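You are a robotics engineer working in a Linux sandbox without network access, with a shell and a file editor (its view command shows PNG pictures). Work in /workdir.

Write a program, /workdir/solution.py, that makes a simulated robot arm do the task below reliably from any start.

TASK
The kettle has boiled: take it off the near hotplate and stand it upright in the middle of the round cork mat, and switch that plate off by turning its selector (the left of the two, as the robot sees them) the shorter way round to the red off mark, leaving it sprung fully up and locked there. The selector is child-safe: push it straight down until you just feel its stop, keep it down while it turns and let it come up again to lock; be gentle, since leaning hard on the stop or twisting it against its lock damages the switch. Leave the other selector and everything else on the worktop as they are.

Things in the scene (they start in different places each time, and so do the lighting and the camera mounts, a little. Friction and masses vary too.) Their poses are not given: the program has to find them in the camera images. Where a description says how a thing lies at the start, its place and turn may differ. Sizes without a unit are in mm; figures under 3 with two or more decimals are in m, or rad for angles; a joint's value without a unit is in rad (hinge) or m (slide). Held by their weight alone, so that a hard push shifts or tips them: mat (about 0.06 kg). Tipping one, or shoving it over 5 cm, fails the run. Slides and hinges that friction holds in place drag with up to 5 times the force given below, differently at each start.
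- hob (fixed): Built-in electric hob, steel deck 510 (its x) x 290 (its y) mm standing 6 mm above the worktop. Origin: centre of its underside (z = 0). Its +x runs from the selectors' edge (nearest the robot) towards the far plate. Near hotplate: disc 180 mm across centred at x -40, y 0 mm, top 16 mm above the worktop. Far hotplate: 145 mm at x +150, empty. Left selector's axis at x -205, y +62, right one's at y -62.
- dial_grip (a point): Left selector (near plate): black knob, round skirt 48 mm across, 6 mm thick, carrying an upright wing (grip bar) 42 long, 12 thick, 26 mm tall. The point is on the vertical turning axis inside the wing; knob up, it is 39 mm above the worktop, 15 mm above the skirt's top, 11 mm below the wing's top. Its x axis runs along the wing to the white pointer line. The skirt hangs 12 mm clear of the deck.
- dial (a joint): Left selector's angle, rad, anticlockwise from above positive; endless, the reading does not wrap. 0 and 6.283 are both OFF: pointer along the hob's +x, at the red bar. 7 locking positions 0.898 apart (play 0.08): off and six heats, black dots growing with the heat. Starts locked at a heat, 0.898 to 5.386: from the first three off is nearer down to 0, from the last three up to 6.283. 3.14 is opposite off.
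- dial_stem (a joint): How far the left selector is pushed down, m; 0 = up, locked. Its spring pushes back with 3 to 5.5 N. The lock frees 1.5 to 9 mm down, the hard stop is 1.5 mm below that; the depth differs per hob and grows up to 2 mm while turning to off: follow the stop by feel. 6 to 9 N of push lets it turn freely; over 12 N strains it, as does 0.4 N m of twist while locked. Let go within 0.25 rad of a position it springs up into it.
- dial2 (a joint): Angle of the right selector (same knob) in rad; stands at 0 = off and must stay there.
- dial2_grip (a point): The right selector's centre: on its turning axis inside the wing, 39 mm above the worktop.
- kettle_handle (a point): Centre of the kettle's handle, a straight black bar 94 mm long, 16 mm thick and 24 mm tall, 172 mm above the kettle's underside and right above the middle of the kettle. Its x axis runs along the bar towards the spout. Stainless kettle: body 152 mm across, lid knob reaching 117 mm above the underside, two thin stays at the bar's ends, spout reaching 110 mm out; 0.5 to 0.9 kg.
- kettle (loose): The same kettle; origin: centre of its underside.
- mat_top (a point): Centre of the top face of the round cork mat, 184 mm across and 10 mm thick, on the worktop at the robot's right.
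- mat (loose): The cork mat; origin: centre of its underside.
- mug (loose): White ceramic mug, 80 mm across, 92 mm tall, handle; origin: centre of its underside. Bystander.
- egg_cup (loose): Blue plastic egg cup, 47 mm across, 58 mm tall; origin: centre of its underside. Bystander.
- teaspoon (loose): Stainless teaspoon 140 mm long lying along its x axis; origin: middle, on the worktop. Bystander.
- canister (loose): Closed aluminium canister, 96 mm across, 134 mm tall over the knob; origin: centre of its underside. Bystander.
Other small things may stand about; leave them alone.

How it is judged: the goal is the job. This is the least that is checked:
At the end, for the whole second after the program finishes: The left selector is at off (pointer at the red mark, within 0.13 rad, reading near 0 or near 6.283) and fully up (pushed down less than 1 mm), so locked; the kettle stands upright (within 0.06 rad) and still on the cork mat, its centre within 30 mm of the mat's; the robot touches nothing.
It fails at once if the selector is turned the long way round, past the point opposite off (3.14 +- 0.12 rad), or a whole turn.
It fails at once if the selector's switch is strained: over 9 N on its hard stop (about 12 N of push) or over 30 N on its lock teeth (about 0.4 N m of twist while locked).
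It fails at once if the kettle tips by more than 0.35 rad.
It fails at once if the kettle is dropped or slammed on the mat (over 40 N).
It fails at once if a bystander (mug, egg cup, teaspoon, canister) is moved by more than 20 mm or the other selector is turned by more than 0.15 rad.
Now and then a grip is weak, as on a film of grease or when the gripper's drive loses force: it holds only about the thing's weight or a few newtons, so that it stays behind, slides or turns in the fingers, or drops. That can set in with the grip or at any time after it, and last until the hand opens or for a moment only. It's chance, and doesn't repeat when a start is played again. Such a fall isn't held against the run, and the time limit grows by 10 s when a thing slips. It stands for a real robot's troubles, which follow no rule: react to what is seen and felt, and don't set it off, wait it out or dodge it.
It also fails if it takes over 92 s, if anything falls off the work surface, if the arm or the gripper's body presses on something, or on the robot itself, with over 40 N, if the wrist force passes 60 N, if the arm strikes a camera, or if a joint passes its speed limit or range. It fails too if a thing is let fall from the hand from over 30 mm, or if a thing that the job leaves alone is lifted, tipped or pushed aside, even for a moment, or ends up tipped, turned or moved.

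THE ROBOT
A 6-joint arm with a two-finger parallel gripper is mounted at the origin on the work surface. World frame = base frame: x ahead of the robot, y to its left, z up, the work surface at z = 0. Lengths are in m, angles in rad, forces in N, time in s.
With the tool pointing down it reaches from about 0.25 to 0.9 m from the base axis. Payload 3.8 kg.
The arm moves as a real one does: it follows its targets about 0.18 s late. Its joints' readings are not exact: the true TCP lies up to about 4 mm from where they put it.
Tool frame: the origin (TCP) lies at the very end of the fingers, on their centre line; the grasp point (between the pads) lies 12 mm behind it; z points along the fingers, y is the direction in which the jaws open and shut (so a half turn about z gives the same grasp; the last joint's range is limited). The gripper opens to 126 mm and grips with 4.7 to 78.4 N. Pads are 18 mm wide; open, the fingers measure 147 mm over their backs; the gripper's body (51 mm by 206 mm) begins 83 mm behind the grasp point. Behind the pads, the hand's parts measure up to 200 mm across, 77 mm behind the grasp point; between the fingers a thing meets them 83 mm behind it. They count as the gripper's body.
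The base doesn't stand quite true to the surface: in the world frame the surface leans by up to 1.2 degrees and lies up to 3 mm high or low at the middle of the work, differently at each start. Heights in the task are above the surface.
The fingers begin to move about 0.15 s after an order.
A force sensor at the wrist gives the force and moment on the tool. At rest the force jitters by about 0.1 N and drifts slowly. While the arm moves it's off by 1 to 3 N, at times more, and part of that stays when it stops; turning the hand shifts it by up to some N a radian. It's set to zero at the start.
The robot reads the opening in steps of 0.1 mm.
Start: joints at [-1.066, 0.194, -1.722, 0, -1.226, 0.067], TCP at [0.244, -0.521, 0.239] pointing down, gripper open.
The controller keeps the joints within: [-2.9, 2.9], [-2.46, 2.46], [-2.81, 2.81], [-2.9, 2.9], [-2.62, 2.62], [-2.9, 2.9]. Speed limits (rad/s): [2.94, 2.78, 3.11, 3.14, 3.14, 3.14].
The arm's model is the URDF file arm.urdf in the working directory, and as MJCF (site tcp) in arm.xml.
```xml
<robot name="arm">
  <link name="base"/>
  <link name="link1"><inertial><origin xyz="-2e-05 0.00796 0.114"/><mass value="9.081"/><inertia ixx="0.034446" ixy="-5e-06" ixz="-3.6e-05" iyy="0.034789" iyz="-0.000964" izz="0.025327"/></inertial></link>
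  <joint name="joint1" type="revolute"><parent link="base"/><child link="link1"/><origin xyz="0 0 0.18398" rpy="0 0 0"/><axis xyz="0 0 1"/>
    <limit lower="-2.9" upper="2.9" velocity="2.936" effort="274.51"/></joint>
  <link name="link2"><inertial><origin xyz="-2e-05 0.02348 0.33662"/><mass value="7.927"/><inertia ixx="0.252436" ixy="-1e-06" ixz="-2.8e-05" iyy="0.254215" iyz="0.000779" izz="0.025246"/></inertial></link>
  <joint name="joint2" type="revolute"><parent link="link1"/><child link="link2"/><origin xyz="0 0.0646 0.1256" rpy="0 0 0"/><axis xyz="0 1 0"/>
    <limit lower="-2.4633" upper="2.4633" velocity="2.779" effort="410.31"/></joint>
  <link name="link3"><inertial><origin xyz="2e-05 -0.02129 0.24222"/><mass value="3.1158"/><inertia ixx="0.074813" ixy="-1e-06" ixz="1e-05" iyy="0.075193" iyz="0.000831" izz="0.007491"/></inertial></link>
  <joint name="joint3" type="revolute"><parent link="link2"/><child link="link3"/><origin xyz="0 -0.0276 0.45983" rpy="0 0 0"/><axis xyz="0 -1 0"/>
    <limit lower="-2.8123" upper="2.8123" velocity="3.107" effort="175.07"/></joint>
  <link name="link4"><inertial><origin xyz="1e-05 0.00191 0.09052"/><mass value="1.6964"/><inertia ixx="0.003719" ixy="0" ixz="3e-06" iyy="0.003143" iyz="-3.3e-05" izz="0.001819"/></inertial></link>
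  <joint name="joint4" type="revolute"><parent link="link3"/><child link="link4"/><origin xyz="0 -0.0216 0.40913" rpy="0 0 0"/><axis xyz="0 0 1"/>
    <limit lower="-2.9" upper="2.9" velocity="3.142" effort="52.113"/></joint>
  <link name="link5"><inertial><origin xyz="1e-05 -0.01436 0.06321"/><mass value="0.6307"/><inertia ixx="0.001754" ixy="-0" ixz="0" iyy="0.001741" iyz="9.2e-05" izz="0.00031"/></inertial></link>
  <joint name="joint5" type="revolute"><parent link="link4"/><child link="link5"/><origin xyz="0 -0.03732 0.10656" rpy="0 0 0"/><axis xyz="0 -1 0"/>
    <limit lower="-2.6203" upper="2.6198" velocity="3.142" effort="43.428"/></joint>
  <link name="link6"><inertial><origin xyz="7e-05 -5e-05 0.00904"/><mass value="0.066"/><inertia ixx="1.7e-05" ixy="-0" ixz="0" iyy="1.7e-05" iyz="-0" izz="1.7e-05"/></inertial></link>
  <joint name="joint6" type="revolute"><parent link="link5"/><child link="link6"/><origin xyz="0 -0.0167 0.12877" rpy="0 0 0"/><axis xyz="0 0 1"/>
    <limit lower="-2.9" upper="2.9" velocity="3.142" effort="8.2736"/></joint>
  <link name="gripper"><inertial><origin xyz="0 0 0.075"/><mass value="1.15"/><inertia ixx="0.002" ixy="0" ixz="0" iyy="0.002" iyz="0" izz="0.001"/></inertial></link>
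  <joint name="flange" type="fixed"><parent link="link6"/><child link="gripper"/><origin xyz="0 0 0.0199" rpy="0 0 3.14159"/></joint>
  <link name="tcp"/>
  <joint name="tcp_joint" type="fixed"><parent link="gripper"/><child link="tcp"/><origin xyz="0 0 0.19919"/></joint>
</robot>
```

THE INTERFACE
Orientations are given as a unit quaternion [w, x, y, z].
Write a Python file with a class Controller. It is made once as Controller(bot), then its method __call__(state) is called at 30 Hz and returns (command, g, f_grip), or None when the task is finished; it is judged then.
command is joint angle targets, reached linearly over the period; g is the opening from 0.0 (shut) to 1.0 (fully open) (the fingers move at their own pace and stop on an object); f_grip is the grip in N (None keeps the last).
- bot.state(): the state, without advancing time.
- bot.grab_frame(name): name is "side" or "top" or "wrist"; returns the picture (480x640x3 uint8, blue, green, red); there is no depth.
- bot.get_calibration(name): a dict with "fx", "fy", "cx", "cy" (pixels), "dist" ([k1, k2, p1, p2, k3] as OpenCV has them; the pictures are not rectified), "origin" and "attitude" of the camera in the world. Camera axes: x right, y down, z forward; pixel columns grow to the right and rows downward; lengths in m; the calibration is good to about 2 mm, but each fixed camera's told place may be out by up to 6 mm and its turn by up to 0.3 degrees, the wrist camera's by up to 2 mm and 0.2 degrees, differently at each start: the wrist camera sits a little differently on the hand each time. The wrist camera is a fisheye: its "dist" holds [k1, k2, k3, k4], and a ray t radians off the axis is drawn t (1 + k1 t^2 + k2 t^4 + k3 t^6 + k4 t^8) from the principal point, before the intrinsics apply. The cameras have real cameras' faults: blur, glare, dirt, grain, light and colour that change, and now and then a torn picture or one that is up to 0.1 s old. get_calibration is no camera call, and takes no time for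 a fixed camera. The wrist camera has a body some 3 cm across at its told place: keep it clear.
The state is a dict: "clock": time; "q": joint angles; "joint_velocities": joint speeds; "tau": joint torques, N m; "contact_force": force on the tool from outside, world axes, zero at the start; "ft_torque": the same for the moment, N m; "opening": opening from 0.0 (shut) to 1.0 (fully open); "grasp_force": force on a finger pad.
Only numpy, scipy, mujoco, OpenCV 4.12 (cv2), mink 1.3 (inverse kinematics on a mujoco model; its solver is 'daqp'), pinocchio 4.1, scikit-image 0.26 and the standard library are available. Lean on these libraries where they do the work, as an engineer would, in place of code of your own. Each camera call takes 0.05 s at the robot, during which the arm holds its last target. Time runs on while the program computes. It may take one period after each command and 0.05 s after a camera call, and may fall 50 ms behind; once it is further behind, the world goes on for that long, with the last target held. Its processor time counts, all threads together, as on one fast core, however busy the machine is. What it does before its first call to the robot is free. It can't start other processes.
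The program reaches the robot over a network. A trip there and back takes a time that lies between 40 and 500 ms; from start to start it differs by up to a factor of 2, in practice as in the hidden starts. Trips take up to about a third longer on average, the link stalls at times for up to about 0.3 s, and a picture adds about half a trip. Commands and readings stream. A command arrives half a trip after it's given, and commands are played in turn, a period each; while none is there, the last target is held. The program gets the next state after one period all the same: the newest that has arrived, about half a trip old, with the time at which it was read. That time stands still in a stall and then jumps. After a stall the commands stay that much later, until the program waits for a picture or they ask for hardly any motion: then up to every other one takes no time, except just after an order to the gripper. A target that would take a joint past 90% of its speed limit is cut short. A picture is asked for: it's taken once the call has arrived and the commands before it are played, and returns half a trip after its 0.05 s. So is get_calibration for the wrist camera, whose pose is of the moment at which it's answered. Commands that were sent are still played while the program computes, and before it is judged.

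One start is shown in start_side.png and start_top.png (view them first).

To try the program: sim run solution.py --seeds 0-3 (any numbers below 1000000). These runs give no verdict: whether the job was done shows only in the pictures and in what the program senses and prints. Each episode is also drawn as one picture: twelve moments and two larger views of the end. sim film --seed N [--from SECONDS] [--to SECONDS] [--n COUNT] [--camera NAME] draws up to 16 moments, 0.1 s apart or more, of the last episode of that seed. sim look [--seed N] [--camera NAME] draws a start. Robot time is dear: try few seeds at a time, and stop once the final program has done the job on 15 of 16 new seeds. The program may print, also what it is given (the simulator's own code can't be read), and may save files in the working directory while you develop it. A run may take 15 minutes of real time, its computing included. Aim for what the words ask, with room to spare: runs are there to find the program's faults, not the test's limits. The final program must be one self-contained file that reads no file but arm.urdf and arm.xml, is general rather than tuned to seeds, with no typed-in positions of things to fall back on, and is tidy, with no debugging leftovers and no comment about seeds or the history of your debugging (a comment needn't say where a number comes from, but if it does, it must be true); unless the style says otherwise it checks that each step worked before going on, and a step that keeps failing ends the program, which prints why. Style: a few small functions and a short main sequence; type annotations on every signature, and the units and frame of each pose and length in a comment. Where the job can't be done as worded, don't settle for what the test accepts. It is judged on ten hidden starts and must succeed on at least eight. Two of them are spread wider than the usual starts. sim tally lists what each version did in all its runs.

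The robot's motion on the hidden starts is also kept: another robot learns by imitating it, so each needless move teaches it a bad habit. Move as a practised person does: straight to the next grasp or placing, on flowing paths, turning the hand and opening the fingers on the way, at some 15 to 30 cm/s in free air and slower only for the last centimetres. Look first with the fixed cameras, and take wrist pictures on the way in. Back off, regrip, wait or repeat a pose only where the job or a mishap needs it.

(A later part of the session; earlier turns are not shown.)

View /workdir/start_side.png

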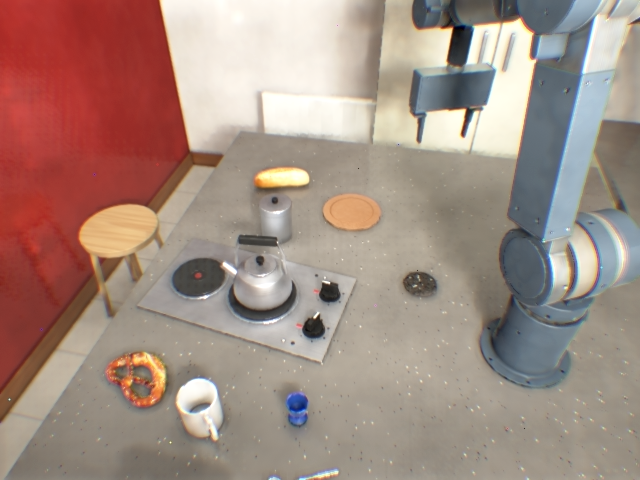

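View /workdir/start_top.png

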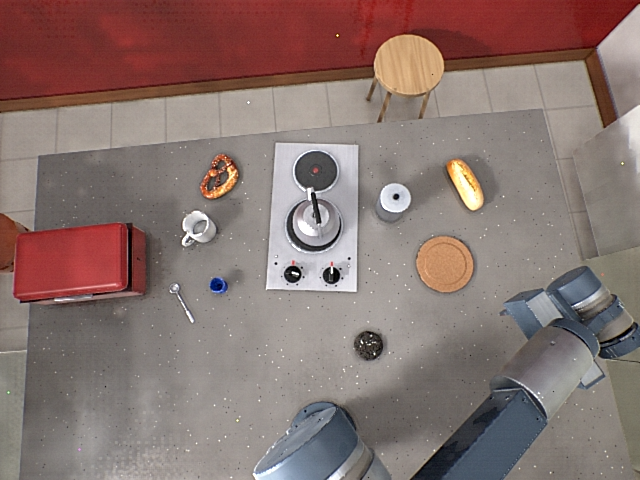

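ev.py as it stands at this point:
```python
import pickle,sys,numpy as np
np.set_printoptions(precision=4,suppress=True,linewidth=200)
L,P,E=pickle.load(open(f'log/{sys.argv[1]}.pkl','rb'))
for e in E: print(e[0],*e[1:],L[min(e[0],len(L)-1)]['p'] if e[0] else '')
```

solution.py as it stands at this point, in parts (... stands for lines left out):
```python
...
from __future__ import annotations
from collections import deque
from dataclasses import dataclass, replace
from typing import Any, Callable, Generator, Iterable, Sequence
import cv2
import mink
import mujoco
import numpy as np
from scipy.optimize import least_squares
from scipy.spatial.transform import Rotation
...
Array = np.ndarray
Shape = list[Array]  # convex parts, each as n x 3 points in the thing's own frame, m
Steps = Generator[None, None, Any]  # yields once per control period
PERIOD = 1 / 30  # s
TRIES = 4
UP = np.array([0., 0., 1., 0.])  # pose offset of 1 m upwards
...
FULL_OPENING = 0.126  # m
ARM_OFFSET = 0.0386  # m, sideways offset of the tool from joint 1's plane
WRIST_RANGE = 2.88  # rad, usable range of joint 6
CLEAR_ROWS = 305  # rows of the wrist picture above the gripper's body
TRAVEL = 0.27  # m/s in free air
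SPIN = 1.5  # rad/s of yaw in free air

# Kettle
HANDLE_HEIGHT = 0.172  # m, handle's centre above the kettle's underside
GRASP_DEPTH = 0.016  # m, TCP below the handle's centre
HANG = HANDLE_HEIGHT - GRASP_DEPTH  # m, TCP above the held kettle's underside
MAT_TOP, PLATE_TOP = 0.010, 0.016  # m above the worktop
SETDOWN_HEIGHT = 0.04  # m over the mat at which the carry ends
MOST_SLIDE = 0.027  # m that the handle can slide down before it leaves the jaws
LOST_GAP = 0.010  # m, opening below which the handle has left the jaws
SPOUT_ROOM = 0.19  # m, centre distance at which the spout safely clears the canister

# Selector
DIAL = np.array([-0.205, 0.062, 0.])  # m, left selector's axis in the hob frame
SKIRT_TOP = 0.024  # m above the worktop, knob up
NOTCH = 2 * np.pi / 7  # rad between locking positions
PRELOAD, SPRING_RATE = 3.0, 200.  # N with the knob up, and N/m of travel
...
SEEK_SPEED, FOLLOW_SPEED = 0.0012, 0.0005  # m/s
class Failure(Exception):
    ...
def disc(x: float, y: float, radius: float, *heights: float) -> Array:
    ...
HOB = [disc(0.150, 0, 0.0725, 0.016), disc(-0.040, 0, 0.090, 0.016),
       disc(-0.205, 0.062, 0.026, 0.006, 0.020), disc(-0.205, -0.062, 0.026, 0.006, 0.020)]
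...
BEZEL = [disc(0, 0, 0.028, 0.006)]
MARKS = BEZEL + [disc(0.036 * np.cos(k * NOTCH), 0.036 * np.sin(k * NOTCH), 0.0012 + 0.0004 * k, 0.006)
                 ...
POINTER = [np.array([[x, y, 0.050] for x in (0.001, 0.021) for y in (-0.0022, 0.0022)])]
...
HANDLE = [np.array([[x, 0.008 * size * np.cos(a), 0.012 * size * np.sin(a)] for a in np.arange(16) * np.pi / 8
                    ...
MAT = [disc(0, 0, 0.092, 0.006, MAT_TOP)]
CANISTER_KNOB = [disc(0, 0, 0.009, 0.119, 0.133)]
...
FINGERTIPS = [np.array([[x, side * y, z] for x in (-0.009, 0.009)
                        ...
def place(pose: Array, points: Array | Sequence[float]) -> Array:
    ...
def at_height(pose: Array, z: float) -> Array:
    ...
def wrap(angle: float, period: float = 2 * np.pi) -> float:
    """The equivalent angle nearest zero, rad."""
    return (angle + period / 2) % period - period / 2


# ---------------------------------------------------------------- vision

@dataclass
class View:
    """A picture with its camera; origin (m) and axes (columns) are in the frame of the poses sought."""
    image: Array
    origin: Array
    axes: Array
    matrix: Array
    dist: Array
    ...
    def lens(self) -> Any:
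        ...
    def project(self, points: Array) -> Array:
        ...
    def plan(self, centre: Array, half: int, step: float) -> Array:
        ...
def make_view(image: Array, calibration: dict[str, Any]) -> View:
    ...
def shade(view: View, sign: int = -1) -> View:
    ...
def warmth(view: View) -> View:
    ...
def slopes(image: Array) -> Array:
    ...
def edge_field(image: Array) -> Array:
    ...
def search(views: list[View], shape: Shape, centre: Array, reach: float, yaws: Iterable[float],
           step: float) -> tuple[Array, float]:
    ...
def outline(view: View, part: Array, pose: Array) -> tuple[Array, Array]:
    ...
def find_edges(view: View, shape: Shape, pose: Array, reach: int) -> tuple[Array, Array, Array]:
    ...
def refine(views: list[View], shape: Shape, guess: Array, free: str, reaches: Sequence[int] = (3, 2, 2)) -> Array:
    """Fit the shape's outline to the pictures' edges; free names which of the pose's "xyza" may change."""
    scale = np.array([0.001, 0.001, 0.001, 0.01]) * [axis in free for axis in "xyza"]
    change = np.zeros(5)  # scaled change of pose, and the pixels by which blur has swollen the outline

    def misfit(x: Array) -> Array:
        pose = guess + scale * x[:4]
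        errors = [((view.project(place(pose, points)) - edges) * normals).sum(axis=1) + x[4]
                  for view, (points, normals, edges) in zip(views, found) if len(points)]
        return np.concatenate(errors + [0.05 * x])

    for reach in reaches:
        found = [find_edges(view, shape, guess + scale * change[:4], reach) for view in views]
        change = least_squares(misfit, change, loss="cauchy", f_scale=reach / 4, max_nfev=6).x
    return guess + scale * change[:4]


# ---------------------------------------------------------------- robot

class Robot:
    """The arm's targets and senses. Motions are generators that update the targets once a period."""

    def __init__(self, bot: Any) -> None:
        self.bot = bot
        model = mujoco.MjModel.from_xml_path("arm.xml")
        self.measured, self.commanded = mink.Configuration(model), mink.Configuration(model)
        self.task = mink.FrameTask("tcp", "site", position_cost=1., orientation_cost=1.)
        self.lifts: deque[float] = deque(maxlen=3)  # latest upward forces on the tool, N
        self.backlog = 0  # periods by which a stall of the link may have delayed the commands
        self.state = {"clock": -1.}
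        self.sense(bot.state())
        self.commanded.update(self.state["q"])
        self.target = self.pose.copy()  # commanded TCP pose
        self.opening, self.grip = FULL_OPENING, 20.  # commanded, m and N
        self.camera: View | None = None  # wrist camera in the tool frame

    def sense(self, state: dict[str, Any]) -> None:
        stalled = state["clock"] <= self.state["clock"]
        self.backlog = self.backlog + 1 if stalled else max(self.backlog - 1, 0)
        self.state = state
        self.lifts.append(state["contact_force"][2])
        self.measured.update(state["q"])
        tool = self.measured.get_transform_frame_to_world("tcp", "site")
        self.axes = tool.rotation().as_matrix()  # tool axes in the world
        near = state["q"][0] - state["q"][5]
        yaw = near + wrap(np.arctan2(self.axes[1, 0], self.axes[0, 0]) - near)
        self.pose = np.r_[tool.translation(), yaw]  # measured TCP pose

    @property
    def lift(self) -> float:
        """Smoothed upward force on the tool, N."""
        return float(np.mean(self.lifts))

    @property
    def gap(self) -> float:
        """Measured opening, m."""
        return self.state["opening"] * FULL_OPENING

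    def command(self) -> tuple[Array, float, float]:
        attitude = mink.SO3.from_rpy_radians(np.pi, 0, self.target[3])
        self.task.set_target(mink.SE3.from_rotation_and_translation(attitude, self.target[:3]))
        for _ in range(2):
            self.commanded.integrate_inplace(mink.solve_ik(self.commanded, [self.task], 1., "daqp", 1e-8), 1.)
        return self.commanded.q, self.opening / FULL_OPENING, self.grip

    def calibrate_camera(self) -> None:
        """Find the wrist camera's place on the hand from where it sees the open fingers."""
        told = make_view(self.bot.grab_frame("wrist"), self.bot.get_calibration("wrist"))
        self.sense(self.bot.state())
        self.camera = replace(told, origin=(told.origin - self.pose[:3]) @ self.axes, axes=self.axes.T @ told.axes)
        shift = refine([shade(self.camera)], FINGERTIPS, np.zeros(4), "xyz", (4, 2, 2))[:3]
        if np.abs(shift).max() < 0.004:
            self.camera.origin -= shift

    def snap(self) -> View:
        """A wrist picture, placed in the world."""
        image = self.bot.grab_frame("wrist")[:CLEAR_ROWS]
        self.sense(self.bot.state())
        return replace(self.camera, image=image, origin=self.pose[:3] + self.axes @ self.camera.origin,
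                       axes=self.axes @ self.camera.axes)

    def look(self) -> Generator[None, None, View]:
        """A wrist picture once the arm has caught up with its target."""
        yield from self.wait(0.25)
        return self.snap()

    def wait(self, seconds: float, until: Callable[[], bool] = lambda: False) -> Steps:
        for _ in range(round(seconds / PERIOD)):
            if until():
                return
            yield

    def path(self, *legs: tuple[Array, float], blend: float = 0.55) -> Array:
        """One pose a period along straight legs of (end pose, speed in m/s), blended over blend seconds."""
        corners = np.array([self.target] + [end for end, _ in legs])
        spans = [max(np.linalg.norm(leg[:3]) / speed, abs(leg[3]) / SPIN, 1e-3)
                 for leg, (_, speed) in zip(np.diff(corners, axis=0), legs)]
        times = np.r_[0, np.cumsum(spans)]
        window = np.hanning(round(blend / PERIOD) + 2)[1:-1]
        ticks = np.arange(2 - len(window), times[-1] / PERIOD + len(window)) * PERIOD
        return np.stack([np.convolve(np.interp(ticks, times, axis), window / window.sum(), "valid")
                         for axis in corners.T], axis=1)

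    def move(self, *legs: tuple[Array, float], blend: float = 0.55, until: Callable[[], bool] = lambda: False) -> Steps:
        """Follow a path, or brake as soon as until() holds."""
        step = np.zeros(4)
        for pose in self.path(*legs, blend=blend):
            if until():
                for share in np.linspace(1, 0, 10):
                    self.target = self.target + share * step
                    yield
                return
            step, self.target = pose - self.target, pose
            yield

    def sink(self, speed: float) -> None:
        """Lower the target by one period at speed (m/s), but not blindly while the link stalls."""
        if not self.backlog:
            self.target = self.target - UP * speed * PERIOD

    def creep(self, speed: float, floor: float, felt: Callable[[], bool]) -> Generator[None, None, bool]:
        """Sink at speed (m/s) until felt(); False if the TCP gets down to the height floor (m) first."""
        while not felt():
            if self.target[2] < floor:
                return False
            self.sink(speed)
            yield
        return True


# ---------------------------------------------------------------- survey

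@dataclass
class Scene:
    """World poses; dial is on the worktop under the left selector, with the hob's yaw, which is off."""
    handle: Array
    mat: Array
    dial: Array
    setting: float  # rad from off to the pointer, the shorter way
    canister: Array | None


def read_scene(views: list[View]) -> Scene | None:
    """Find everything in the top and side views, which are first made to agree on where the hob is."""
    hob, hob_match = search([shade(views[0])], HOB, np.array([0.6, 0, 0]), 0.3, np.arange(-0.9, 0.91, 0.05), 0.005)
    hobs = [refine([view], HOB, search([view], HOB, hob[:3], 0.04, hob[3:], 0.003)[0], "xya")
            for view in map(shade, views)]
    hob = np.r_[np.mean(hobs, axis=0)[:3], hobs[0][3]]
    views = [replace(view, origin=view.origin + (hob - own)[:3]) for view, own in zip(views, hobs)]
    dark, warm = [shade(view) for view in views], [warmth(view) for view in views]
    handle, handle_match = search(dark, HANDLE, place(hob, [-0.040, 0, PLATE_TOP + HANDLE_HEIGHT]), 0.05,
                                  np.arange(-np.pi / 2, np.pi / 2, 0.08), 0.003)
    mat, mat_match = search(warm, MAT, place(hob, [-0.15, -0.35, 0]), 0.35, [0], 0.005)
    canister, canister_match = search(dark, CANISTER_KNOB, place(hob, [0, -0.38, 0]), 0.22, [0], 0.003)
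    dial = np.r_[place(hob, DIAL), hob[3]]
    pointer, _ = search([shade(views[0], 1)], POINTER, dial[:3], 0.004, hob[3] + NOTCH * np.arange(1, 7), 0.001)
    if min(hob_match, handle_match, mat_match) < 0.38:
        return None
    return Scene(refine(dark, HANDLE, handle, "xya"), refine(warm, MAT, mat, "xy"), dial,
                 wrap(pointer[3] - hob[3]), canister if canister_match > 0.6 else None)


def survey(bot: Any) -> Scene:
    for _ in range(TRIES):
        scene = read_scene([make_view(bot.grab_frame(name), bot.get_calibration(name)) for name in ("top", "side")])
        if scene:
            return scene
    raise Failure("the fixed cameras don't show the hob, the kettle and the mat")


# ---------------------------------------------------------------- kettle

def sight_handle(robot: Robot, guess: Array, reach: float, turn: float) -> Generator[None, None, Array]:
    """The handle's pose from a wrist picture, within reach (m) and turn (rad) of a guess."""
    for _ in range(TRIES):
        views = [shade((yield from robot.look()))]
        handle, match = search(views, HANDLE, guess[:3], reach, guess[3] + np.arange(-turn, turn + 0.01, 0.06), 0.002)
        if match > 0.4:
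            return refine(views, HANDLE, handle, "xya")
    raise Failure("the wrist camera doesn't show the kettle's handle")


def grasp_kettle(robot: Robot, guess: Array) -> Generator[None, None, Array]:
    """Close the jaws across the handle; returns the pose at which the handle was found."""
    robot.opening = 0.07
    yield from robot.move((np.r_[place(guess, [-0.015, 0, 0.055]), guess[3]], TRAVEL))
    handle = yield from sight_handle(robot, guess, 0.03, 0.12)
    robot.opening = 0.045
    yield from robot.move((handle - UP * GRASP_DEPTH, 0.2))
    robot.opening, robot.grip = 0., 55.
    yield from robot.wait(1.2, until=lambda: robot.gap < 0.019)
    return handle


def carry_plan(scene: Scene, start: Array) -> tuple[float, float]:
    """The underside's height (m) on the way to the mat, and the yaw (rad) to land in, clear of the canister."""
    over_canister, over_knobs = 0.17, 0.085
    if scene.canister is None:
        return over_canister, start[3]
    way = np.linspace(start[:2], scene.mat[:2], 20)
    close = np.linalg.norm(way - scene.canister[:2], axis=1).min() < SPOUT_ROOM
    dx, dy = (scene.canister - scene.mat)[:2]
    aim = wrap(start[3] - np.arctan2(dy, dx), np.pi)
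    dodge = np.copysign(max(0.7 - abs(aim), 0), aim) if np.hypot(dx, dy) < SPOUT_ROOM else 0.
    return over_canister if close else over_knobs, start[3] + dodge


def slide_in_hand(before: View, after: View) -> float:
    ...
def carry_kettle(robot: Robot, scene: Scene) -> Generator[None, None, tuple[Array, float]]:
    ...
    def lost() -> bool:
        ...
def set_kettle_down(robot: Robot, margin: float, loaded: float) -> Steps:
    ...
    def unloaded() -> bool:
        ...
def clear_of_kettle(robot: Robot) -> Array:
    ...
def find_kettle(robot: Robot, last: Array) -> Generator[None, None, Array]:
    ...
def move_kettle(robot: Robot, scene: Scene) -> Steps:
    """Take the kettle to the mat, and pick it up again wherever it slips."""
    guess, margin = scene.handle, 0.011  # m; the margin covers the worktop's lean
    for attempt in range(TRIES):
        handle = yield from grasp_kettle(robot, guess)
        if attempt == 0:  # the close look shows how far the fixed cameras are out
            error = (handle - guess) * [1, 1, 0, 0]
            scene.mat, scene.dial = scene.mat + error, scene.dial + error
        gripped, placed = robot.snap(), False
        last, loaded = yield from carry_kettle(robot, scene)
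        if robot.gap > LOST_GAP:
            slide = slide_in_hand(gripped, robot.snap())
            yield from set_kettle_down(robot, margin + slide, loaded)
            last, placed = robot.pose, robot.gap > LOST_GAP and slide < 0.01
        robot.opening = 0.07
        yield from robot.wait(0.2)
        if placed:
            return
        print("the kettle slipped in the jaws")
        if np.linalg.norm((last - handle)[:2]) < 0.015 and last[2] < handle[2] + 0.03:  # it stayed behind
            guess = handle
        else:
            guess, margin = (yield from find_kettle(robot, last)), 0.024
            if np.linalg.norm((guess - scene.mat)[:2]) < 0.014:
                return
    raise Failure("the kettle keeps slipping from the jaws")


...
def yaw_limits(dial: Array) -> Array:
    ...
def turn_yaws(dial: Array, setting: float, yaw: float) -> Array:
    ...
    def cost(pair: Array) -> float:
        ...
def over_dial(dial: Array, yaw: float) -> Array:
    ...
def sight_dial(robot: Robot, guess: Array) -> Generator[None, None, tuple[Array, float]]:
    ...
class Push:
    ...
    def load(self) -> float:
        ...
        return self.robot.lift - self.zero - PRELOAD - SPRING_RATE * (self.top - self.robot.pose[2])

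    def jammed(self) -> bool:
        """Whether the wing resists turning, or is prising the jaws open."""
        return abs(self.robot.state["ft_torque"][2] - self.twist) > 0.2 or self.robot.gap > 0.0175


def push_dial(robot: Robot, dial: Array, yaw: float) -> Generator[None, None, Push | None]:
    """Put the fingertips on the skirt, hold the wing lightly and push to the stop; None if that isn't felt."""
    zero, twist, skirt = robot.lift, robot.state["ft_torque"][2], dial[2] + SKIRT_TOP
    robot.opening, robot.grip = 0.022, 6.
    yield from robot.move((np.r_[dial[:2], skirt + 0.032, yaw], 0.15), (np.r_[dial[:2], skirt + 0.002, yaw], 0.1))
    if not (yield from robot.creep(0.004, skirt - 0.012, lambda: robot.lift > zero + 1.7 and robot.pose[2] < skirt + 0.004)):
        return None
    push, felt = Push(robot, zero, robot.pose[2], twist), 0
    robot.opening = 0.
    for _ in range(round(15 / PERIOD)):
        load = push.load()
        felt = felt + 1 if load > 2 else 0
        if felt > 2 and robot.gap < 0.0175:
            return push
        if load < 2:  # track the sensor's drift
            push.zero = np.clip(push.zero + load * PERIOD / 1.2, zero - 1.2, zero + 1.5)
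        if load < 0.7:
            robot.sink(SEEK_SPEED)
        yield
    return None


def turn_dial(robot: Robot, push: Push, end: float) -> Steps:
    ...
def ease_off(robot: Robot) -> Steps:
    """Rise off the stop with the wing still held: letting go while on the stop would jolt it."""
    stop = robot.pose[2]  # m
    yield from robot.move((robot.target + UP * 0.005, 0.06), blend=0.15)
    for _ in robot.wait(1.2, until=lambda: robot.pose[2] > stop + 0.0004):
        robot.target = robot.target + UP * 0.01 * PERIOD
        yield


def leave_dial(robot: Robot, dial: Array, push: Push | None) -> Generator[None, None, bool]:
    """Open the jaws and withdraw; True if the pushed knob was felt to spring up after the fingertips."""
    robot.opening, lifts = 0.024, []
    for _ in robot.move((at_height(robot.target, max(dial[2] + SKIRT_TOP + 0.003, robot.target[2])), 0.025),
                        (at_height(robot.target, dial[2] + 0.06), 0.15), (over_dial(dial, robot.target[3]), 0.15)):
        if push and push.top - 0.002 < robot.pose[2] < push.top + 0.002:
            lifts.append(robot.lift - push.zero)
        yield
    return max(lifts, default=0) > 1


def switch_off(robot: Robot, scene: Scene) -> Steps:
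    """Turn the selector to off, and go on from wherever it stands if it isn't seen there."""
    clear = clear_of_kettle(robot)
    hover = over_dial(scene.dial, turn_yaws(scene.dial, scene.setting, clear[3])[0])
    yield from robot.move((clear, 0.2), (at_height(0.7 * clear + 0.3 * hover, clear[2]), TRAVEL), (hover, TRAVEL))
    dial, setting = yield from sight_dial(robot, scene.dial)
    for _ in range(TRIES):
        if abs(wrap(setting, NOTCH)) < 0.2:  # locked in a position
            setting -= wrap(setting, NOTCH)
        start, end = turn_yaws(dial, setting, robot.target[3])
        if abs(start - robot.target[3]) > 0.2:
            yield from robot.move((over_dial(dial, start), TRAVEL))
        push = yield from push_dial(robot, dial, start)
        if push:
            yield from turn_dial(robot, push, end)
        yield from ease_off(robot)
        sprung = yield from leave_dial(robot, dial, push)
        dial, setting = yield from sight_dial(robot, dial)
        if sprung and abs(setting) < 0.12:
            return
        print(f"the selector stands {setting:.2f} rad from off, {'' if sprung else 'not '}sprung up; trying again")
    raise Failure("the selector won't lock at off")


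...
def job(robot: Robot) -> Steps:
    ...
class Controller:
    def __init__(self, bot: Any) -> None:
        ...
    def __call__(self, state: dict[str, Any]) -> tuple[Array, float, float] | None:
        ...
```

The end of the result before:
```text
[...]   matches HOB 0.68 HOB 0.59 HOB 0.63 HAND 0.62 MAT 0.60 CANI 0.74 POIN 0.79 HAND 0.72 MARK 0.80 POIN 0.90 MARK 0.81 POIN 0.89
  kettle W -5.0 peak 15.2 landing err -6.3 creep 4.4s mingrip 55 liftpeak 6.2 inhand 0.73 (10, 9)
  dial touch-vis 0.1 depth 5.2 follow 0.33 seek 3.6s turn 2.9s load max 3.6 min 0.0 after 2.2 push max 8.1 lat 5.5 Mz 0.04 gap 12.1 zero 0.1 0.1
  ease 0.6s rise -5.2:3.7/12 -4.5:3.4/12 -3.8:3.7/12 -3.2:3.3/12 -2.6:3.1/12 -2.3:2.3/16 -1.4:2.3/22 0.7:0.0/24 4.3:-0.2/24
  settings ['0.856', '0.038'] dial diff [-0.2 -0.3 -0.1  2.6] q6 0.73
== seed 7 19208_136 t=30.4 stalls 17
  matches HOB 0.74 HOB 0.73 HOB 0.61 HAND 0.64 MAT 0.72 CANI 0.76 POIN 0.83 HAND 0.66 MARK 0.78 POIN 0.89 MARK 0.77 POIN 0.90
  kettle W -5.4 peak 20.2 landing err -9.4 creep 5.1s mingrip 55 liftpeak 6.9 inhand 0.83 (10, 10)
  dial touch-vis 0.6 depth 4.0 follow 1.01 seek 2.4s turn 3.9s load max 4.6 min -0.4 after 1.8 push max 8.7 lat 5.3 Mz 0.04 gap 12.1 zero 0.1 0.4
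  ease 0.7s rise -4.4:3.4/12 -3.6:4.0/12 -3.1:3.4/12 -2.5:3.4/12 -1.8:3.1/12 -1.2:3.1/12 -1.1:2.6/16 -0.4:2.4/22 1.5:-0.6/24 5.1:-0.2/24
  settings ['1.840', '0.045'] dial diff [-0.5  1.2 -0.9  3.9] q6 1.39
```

```bash
cd /workdir; python - <<'E'
s=open('solution.py').read()
def rep(a,b,n=1):
    global s
    assert s.count(a)==n,a
    s=s.replace(a,b)
def between(a,b,new):
    global s
    i,j=s.index(a),s.index(b); s=s[:i]+new+s[j:]
rep('TRIES = 4\n','TRIES = 4\nMATCHES = (0.55, 0.48, 0.41, 0.34)  # the match asked of the first picture of a thing, and of each retake\n')
rep('SPOUT_ROOM = 0.19  # m, centre distance at which the spout safely clears the canister','BODY_ROOM, SPOUT_ROOM = 0.155, 0.18  # m, centre distances at which body and spout clear the canister')
rep('axis=1).min() < SPOUT_ROOM','axis=1).min() < BODY_ROOM')
rep('def read_scene(views: list[View]) -> Scene | None:\n    """Find everything in the top and side views, which are first made to agree on where the hob is."""',
    'def read_scene(views: list[View]) -> tuple[Scene, float]:\n    """Everything in the top and side views, first made to agree on where the hob is; and the worst match."""')
between('    if min(hob_match','# ---------------------------------------------------------------- kettle','''    scene = Scene(refine(dark, HANDLE, handle, "xya"), refine(warm, MAT, mat, "xy"), dial,
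                  wrap(pointer[3] - hob[3]), canister if canister_match > 0.6 else None)
    return scene, min(hob_match, handle_match, mat_match)


def survey(bot: Any) -> Scene:
    for needed in MATCHES:
        scene, match = read_scene([make_view(bot.grab_frame(name), bot.get_calibration(name))
                                   for name in ("top", "side")])
        if match > needed:
            return scene
    raise Failure("the fixed cameras don't show the hob, the kettle and the mat")


''')
rep('''    canister: Array | None
''','''    canister: Array | None

    def correct(self, handle: Array) -> None:
        """Shift the other things by the fixed cameras' error, given the handle's pose as seen from close by."""
        error = np.clip(handle - self.handle, -0.018, 0.018) * [1, 1, 0, 0]
        self.mat, self.dial = self.mat + error, self.dial + error
        if self.canister is not None:
            self.canister = self.canister + error
''')
between('''    for _ in range(TRIES):
        views = [shade((yield''','def grasp_kettle','''    for needed in MATCHES:
        views = [shade((yield from robot.look()))]
        handle, match = search(views, HANDLE, guess[:3], reach, guess[3] + np.arange(-turn, turn + 0.01, 0.06), 0.002)
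        if match > needed:
            return refine(views, HANDLE, handle, "xya")
        reach, turn = reach + 0.02, turn + 0.24
    raise Failure("the wrist camera doesn't show the kettle's handle")


''')
rep('''    guess, margin = scene.handle, 0.011  # m; the margin covers the worktop's lean
''','''    guess = scene.handle
    margin = 0.003 + LEAN * np.linalg.norm((scene.mat - guess)[:2])  # m, how much higher than thought the mat may lie
''')
between('''        if attempt == 0:''','''        gripped, placed''','''        if attempt == 0:
            scene.correct(handle)
''')
rep('SETDOWN_HEIGHT = 0.04','LEAN = np.radians(1.2)  # rad, the most that the worktop leans\nSETDOWN_HEIGHT = 0.04')
between('''    for _ in range(TRIES):
        view = yield from robot.look()''','@dataclass\nclass Push','''    for needed in MATCHES:
        view = yield from robot.look()
        dark, light = [shade(view)], [shade(view, 1)]
        dial, marks_match = search(dark, MARKS[:-1], guess[:3], 0.03, guess[3:], 0.001)
        dial = refine(dark, MARKS, dial, "xyza")
        pointer, match = search(light, POINTER, dial[:3], 0.006, dial[3] + np.arange(42) * NOTCH / 6, 0.001)
        if min(marks_match, match) > needed:
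            return dial, wrap(refine(light, POINTER, pointer, "xya", (2, 2))[3] - dial[3])
    raise Failure("the wrist camera doesn't show the selector")


''')
between('def push_dial','''    robot.opening = 0.
    for _ in range(round(15''','''def touch_skirt(robot: Robot, dial: Array, yaw: float, locked: bool) -> Generator[None, None, Push]:
    """Straddle the wing and sink until the spring is felt. Between positions the knob sits just over its stop."""
    zero, twist, skirt = robot.lift, robot.state["ft_torque"][2], dial[2] + SKIRT_TOP
    robot.opening, robot.grip = 0.022, 6.
    yield from robot.move((np.r_[dial[:2], skirt + 0.032, yaw], 0.15), (np.r_[dial[:2], skirt + 0.002, yaw], 0.1))
    felt = yield from robot.creep(0.004 if locked else 0.002, skirt - 0.015,
                                  lambda: robot.lift > zero + 1.7 and robot.pose[2] < skirt + 0.004)
    if not felt:
        raise Failure("the selector's spring isn't felt")
    return Push(robot, zero, robot.pose[2] if locked else skirt, twist)


def push_dial(robot: Robot, push: Push) -> Generator[None, None, bool]:
    """Close the jaws lightly on the wing while pushing on; True once the stop is felt."""
    zero, felt = push.zero, 0
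''')
rep('''            return push
''','''            return True
''')
rep('''            robot.sink(SEEK_SPEED)
        yield
    return None''','''            robot.sink(SEEK_SPEED)
        yield
    return False''')
rep('''        if abs(wrap(setting, NOTCH)) < 0.2:  # locked in a position
            setting -= wrap(setting, NOTCH)
        start, end = turn_yaws(dial, setting, robot.target[3])
''','''        play = wrap(setting, NOTCH)
        locked = abs(play) < 0.18
        start, end = turn_yaws(dial, setting - play if locked else setting, robot.target[3])
''')
rep('''        push = yield from push_dial(robot, dial, start)
        if push:
''','''        push = yield from touch_skirt(robot, dial, start, locked)
        if (yield from push_dial(robot, push)):
''')
rep('push: Push | None) ->','push: Push) ->')
rep('if push and push.top','if push.top')
rep('''robot.pose[2] > stop + 0.0004):
        robot.target = robot.target + UP * 0.01 * PERIOD''','''robot.pose[2] > stop + 0.0003):
        robot.target = robot.target + UP * 0.006 * PERIOD''')
rep('robot.wait(1.2, until=lambda: robot.pose[2] > stop','robot.wait(2., until=lambda: robot.pose[2] > stop')
open('solution.py','w').write(s)
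E
cat > inj.py <<'E'

# ---- development fault injection
_D=Controller
_td=turn_dial
_n=[0]
def turn_dial(robot,push,end):
    _n[0]+=1
    if _n[0]==1: end=end+np.sign(robot.target[3]-end)*SHORT
    yield from _td(robot,push,end)
class Controller(_D):
    t=None; done=False
    def __call__(self,state):
        out=super().__call__(state)
        r=self.robot
        if out is not None and _LOG[-1]['tag'].startswith('carry') and self.t is None and r.target[1]<DROP_Y: self.t=0
        if out is not None and self.t is not None and self.t<9:
            self.t+=1; return out[0],.17,out[2]
        return out
E
(cat solution.py devtail.py inj.py; echo "DROP_Y=-.13; SHORT=.42") > dev.py; sim run dev.py --seeds 8,10 > out.txt;  (cat solution.py devtail.py inj.py; echo "DROP_Y=-.27; SHORT=.11") > dev2.py; sim run dev2.py --seeds 14,15 >> out.txt; grep -v -e printed out.txt; python summ.py out.txt
```

```text
seed 8: ran (47.08 s, 0.57 s of it while the program computed)
  peaks (forces smoothed over 0.04 s; joint_speed as a share of its limit): {'wrist_N': 11.25, 'joint_speed': 0.19}
    the kettle slipped in the jaws
    the selector stands 0.42 rad from off, not sprung up; trying again
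    done: the kettle is on the mat and the plate is off
    log 19365_824
seed 10: ran (52.51 s, 0.52 s of it while the program computed)
  peaks (forces smoothed over 0.04 s; joint_speed as a share of its limit): {'wrist_N': 14.42, 'joint_speed': 0.33}
    the kettle slipped in the jaws
    the selector stands 0.41 rad from off, not sprung up; trying again
    done: the kettle is on the mat and the plate is off
    log 19368_290
seed 8 drawn, picture: /workdir/pics/film_31_8.png
seed 10 drawn, picture: /workdir/pics/film_31_10.png
2 run
seed 14: ran (25.16 s, 0.47 s of it while the program computed)
  peaks (forces smoothed over 0.04 s; joint_speed as a share of its limit): {'wrist_N': 10.23, 'joint_speed': 0.23}
    the kettle slipped in the jaws
    the kettle slipped in the jaws
    the kettle slipped in the jaws
    the kettle slipped in the jaws
    stopped: the kettle keeps slipping from the jaws
    log 19394_550
seed 15: ran (25.07 s, 0.39 s of it while the program computed)
  peaks (forces smoothed over 0.04 s; joint_speed as a share of its limit): {'wrist_N': 8.82, 'joint_speed': 0.28}
    the kettle slipped in the jaws
    the kettle slipped in the jaws
    the kettle slipped in the jaws
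    the kettle slipped in the jaws
    stopped: the kettle keeps slipping from the jaws
    log 19394_936
seed 14 drawn, picture: /workdir/pics/film_33_14.png
seed 15 drawn, picture: /workdir/pics/film_33_15.png
2 run
== seed 8 19365_824 t=45.6 stalls 24
  matches HOB 0.75 HOB 0.72 HOB 0.68 HAND 0.71 MAT 0.77 CANI 0.78 POIN 0.84 HAND 0.64 HAND 0.66 HAND 0.65 MARK 0.81 POIN 0.89 MARK 0.80 POIN 0.89 MARK 0.81 POIN 0.90
  kettle W -5.6 peak 13.1 landing err 16.8 creep 1.8s mingrip 0 liftpeak 5.7 inhand 0.79 (10, 10)
  dial touch-vis -1.1 depth 4.7 follow 1.17 seek 4.2s turn 5.6s load max 4.1 min -0.8 after 3.3 push max 9.0 lat 8.3 Mz 0.06 gap 11.9 zero -0.2 -0.2
  ease 1.2s rise -5.4:3.9/12 -4.9:2.0/12 -4.6:-1.5/12 -4.3:-3.8/12 -4.1:-4.8/12 -4.1:0.2/14 -3.7:-0.5/21 -2.6:-0.0/23 -0.7:-0.3/24 2.2:-0.1/24 6.4:-0.2/24 -5.6:4.8/12 -4.9:3.9/12 -3.9:3.3/12 -2.6:3.7/12 -1.9:3.4/12 -1.5:2.9/14 -1.2:2.9/21 -0.7:2.8/23 0.3:0.3/24 2.0:0.3/24 5.0:0.6/24
  settings ['1.745', '0.415', '-0.028'] dial diff [ 0.9 -0.4  0.1 -2. ] q6 1.57
== seed 10 19368_290 t=51.0 stalls 6
  matches HOB 0.75 HOB 0.69 HOB 0.55 HAND 0.55 MAT 0.80 CANI 0.76 POIN 0.84 HAND 0.73 HAND 0.73 HAND 0.72 MARK 0.77 POIN 0.89 MARK 0.82 POIN 0.90 MARK 0.78 POIN 0.90
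  kettle W -6.6 peak 19.7 landing err 10.5 creep 3.1s mingrip 0 liftpeak 7.0 inhand 0.72 (11, 10)
  dial touch-vis -0.3 depth 8.7 follow 1.17 seek 7.6s turn 6.0s load max 3.8 min -0.6 after 2.5 push max 9.2 lat 6.6 Mz 0.04 gap 11.9 zero -0.2 0.6
  ease 1.5s rise -9.5:5.5/12 -8.9:0.9/12 -8.7:-1.8/12 -8.4:-3.3/12 -8.2:-4.1/12 -8.0:-4.3/12 -7.9:-0.6/16 -7.4:-0.4/22 -6.2:0.0/24 -4.6:-0.1/24 -2.5:-0.5/24 0.1:-0.8/24 4.4:-0.7/24 -9.3:4.7/12 -8.7:4.9/12 -7.7:4.5/12 -6.4:4.9/12 -5.6:4.1/12 -5.2:4.7/12 -4.9:4.7/20 -4.5:4.1/23 -3.7:3.7/24 -2.5:3.0/24 -0.5:2.4/24 2.4:-0.8/24 6.5:-0.5/24
  settings ['1.815', '0.410', '0.026'] dial diff [ 0.8  0.6 -0.5 -0.4] q6 1.64
== seed 14 19394_550 t=23.7 stalls 0
  matches HOB 0.78 HOB 0.78 HOB 0.65 HAND 0.67 MAT 0.75 CANI 0.74 POIN 0.86 HAND 0.74 HAND 0.49 HAND 0.65 HAND 0.22 HAND 0.59 HAND 0.56 HAND 0.56
  kettle W -0.1 peak 0.6 landing err 39.6 creep 0.0s mingrip 0 liftpeak 6.5 inhand 0.89 (4, 12)
  settings [] dial diff  q6 0.94
== seed 15 19394_936 t=23.6 stalls 0
  matches HOB 0.79 HOB 0.79 HOB 0.68 HAND 0.68 MAT 0.79 CANI 0.70 POIN 0.86 HAND 0.76 HAND 0.55 HAND 0.47 HAND 0.50 HAND 0.49 HAND 0.48 HAND 0.49 HAND 0.49
  settings [] dial diff  q6 0.42
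```

View /workdir/pics/film_33_14.png

```bash
cd /workdir; python ev.py 19394_550 | grep HAND;  python ev.py 19394_936 | grep HAND; python - <<'E'
import pickle,cv2,numpy as np
R=[]
for n in ('19394_550','19394_936','19365_824'):
    L,P,E=pickle.load(open(f'/workdir/log/{n}.pkl','rb'))
    R.append(np.hstack([p[1]['image'][:,160:480] for p in P[3:9]]))
cv2.imwrite('/workdir/pics/o.png',np.vstack(R))
E
```

View /workdir/pics/o.png

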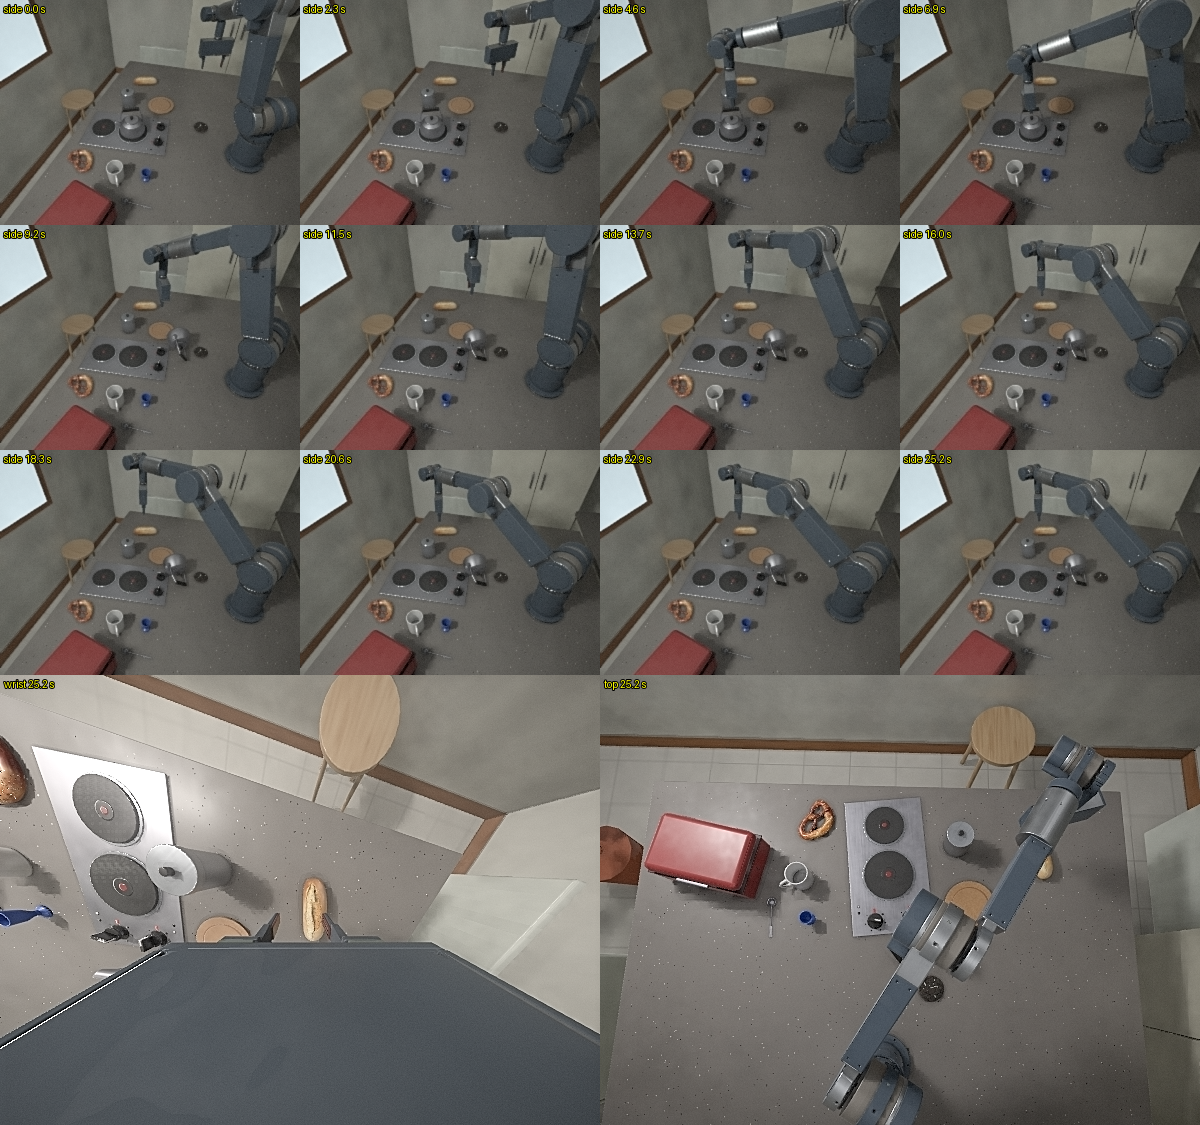

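```text
0 search HANDLE (array([ 0.6496, -0.0037,  0.188 ,  0.4292]), 0.673437774181366) 
0 refine HANDLE [ 0.6508 -0.0055  0.188   0.4124] 
95 search HANDLE (array([ 0.6488, -0.0095,  0.188 ,  0.4124]), 0.7422438263893127) [ 0.6367 -0.0121  0.2433  0.4114]
95 refine HANDLE [ 0.6475 -0.01    0.188   0.4166] [ 0.6367 -0.0121  0.2433  0.4114]
264 search HANDLE (array([ 0.4562, -0.4317,  0.182 ,  0.7164]), 0.4908888638019562) [ 0.4962 -0.3315  0.3105  0.4167]
272 search HANDLE (array([ 0.6802, -0.4417,  0.182 ,  0.2364]), 0.6546719670295715) [ 0.4967 -0.3318  0.3123  0.4168]
272 refine HANDLE [ 0.6816 -0.4396  0.182   0.2333] [ 0.4967 -0.3318  0.3123  0.4168]
320 search HANDLE (array([ 0.7116, -0.4236,  0.182 ,  0.3533]), 0.21601058542728424) [ 0.6667 -0.4432  0.2387  0.2332]
328 search HANDLE (array([ 0.7316, -0.4836,  0.182 ,  0.2933]), 0.5919123888015747) [ 0.6669 -0.4433  0.237   0.2329]
328 refine HANDLE [ 0.7342 -0.4843  0.182   0.2828] [ 0.6669 -0.4433  0.237   0.2329]
421 search HANDLE (array([ 0.7582, -0.4983,  0.182 ,  0.2828]), 0.5596328973770142) [ 0.7197 -0.4885  0.2372  0.2827]
421 refine HANDLE [ 0.7595 -0.5004  0.182   0.302 ] [ 0.7197 -0.4885  0.2372  0.2827]
511 search HANDLE (array([ 0.7655, -0.5044,  0.182 ,  0.302 ]), 0.5623077154159546) [ 0.7452 -0.5047  0.2371  0.3022]
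511 refine HANDLE [ 0.7643 -0.5073  0.182   0.2886] [ 0.7452 -0.5047  0.2371  0.3022]
0 search HANDLE (array([ 0.6061,  0.0125,  0.188 , -0.2108]), 0.675214409828186) 
0 refine HANDLE [ 0.6064  0.0119  0.188  -0.2642] 
95 search HANDLE (array([ 0.6044,  0.0079,  0.188 , -0.2042]), 0.7593334317207336) [ 0.5916  0.0152  0.2432 -0.2653]
95 refine HANDLE [ 0.6054  0.0077  0.188  -0.2263] [ 0.5916  0.0152  0.2432 -0.2653]
266 search HANDLE (array([ 0.4499, -0.2334,  0.182 , -0.3504]), 0.5546761155128479) [ 0.3592 -0.3199  0.3106 -0.2304]
266 refine HANDLE [ 0.451  -0.2324  0.182  -0.3555] [ 0.3592 -0.3199  0.3106 -0.2304]
305 search HANDLE (array([ 0.479 , -0.2104,  0.182 , -0.2955]), 0.4673408269882202) [ 0.4368 -0.2279  0.2381 -0.3568]
313 search HANDLE (array([ 0.449 , -0.1824,  0.182 , -0.7155]), 0.49627506732940674) [ 0.437  -0.2272  0.237  -0.3556]
313 refine HANDLE [ 0.4467 -0.1805  0.182  -0.6811] [ 0.437  -0.2272  0.237  -0.3556]
403 search HANDLE (array([ 0.4707, -0.1865,  0.182 , -0.5611]), 0.49014514684677124) [ 0.4346 -0.1708  0.2356 -0.681 ]
411 search HANDLE (array([ 0.4707, -0.1865,  0.182 , -0.5611]), 0.4845879375934601) [ 0.435  -0.1709  0.237  -0.681 ]
411 refine HANDLE [ 0.4713 -0.1869  0.182  -0.5589] [ 0.435  -0.1709  0.237  -0.681 ]
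501 search HANDLE (array([ 0.4873, -0.1909,  0.182 , -0.4989]), 0.48983919620513916) [ 0.4582 -0.179   0.2357 -0.559 ]
509 search HANDLE (array([ 0.4873, -0.1929,  0.182 , -0.4989]), 0.48867955803871155) [ 0.4589 -0.179   0.2373 -0.5589]
509 refine HANDLE [ 0.4859 -0.1902  0.182  -0.527 ] [ 0.4589 -0.179   0.2373 -0.5589]
```

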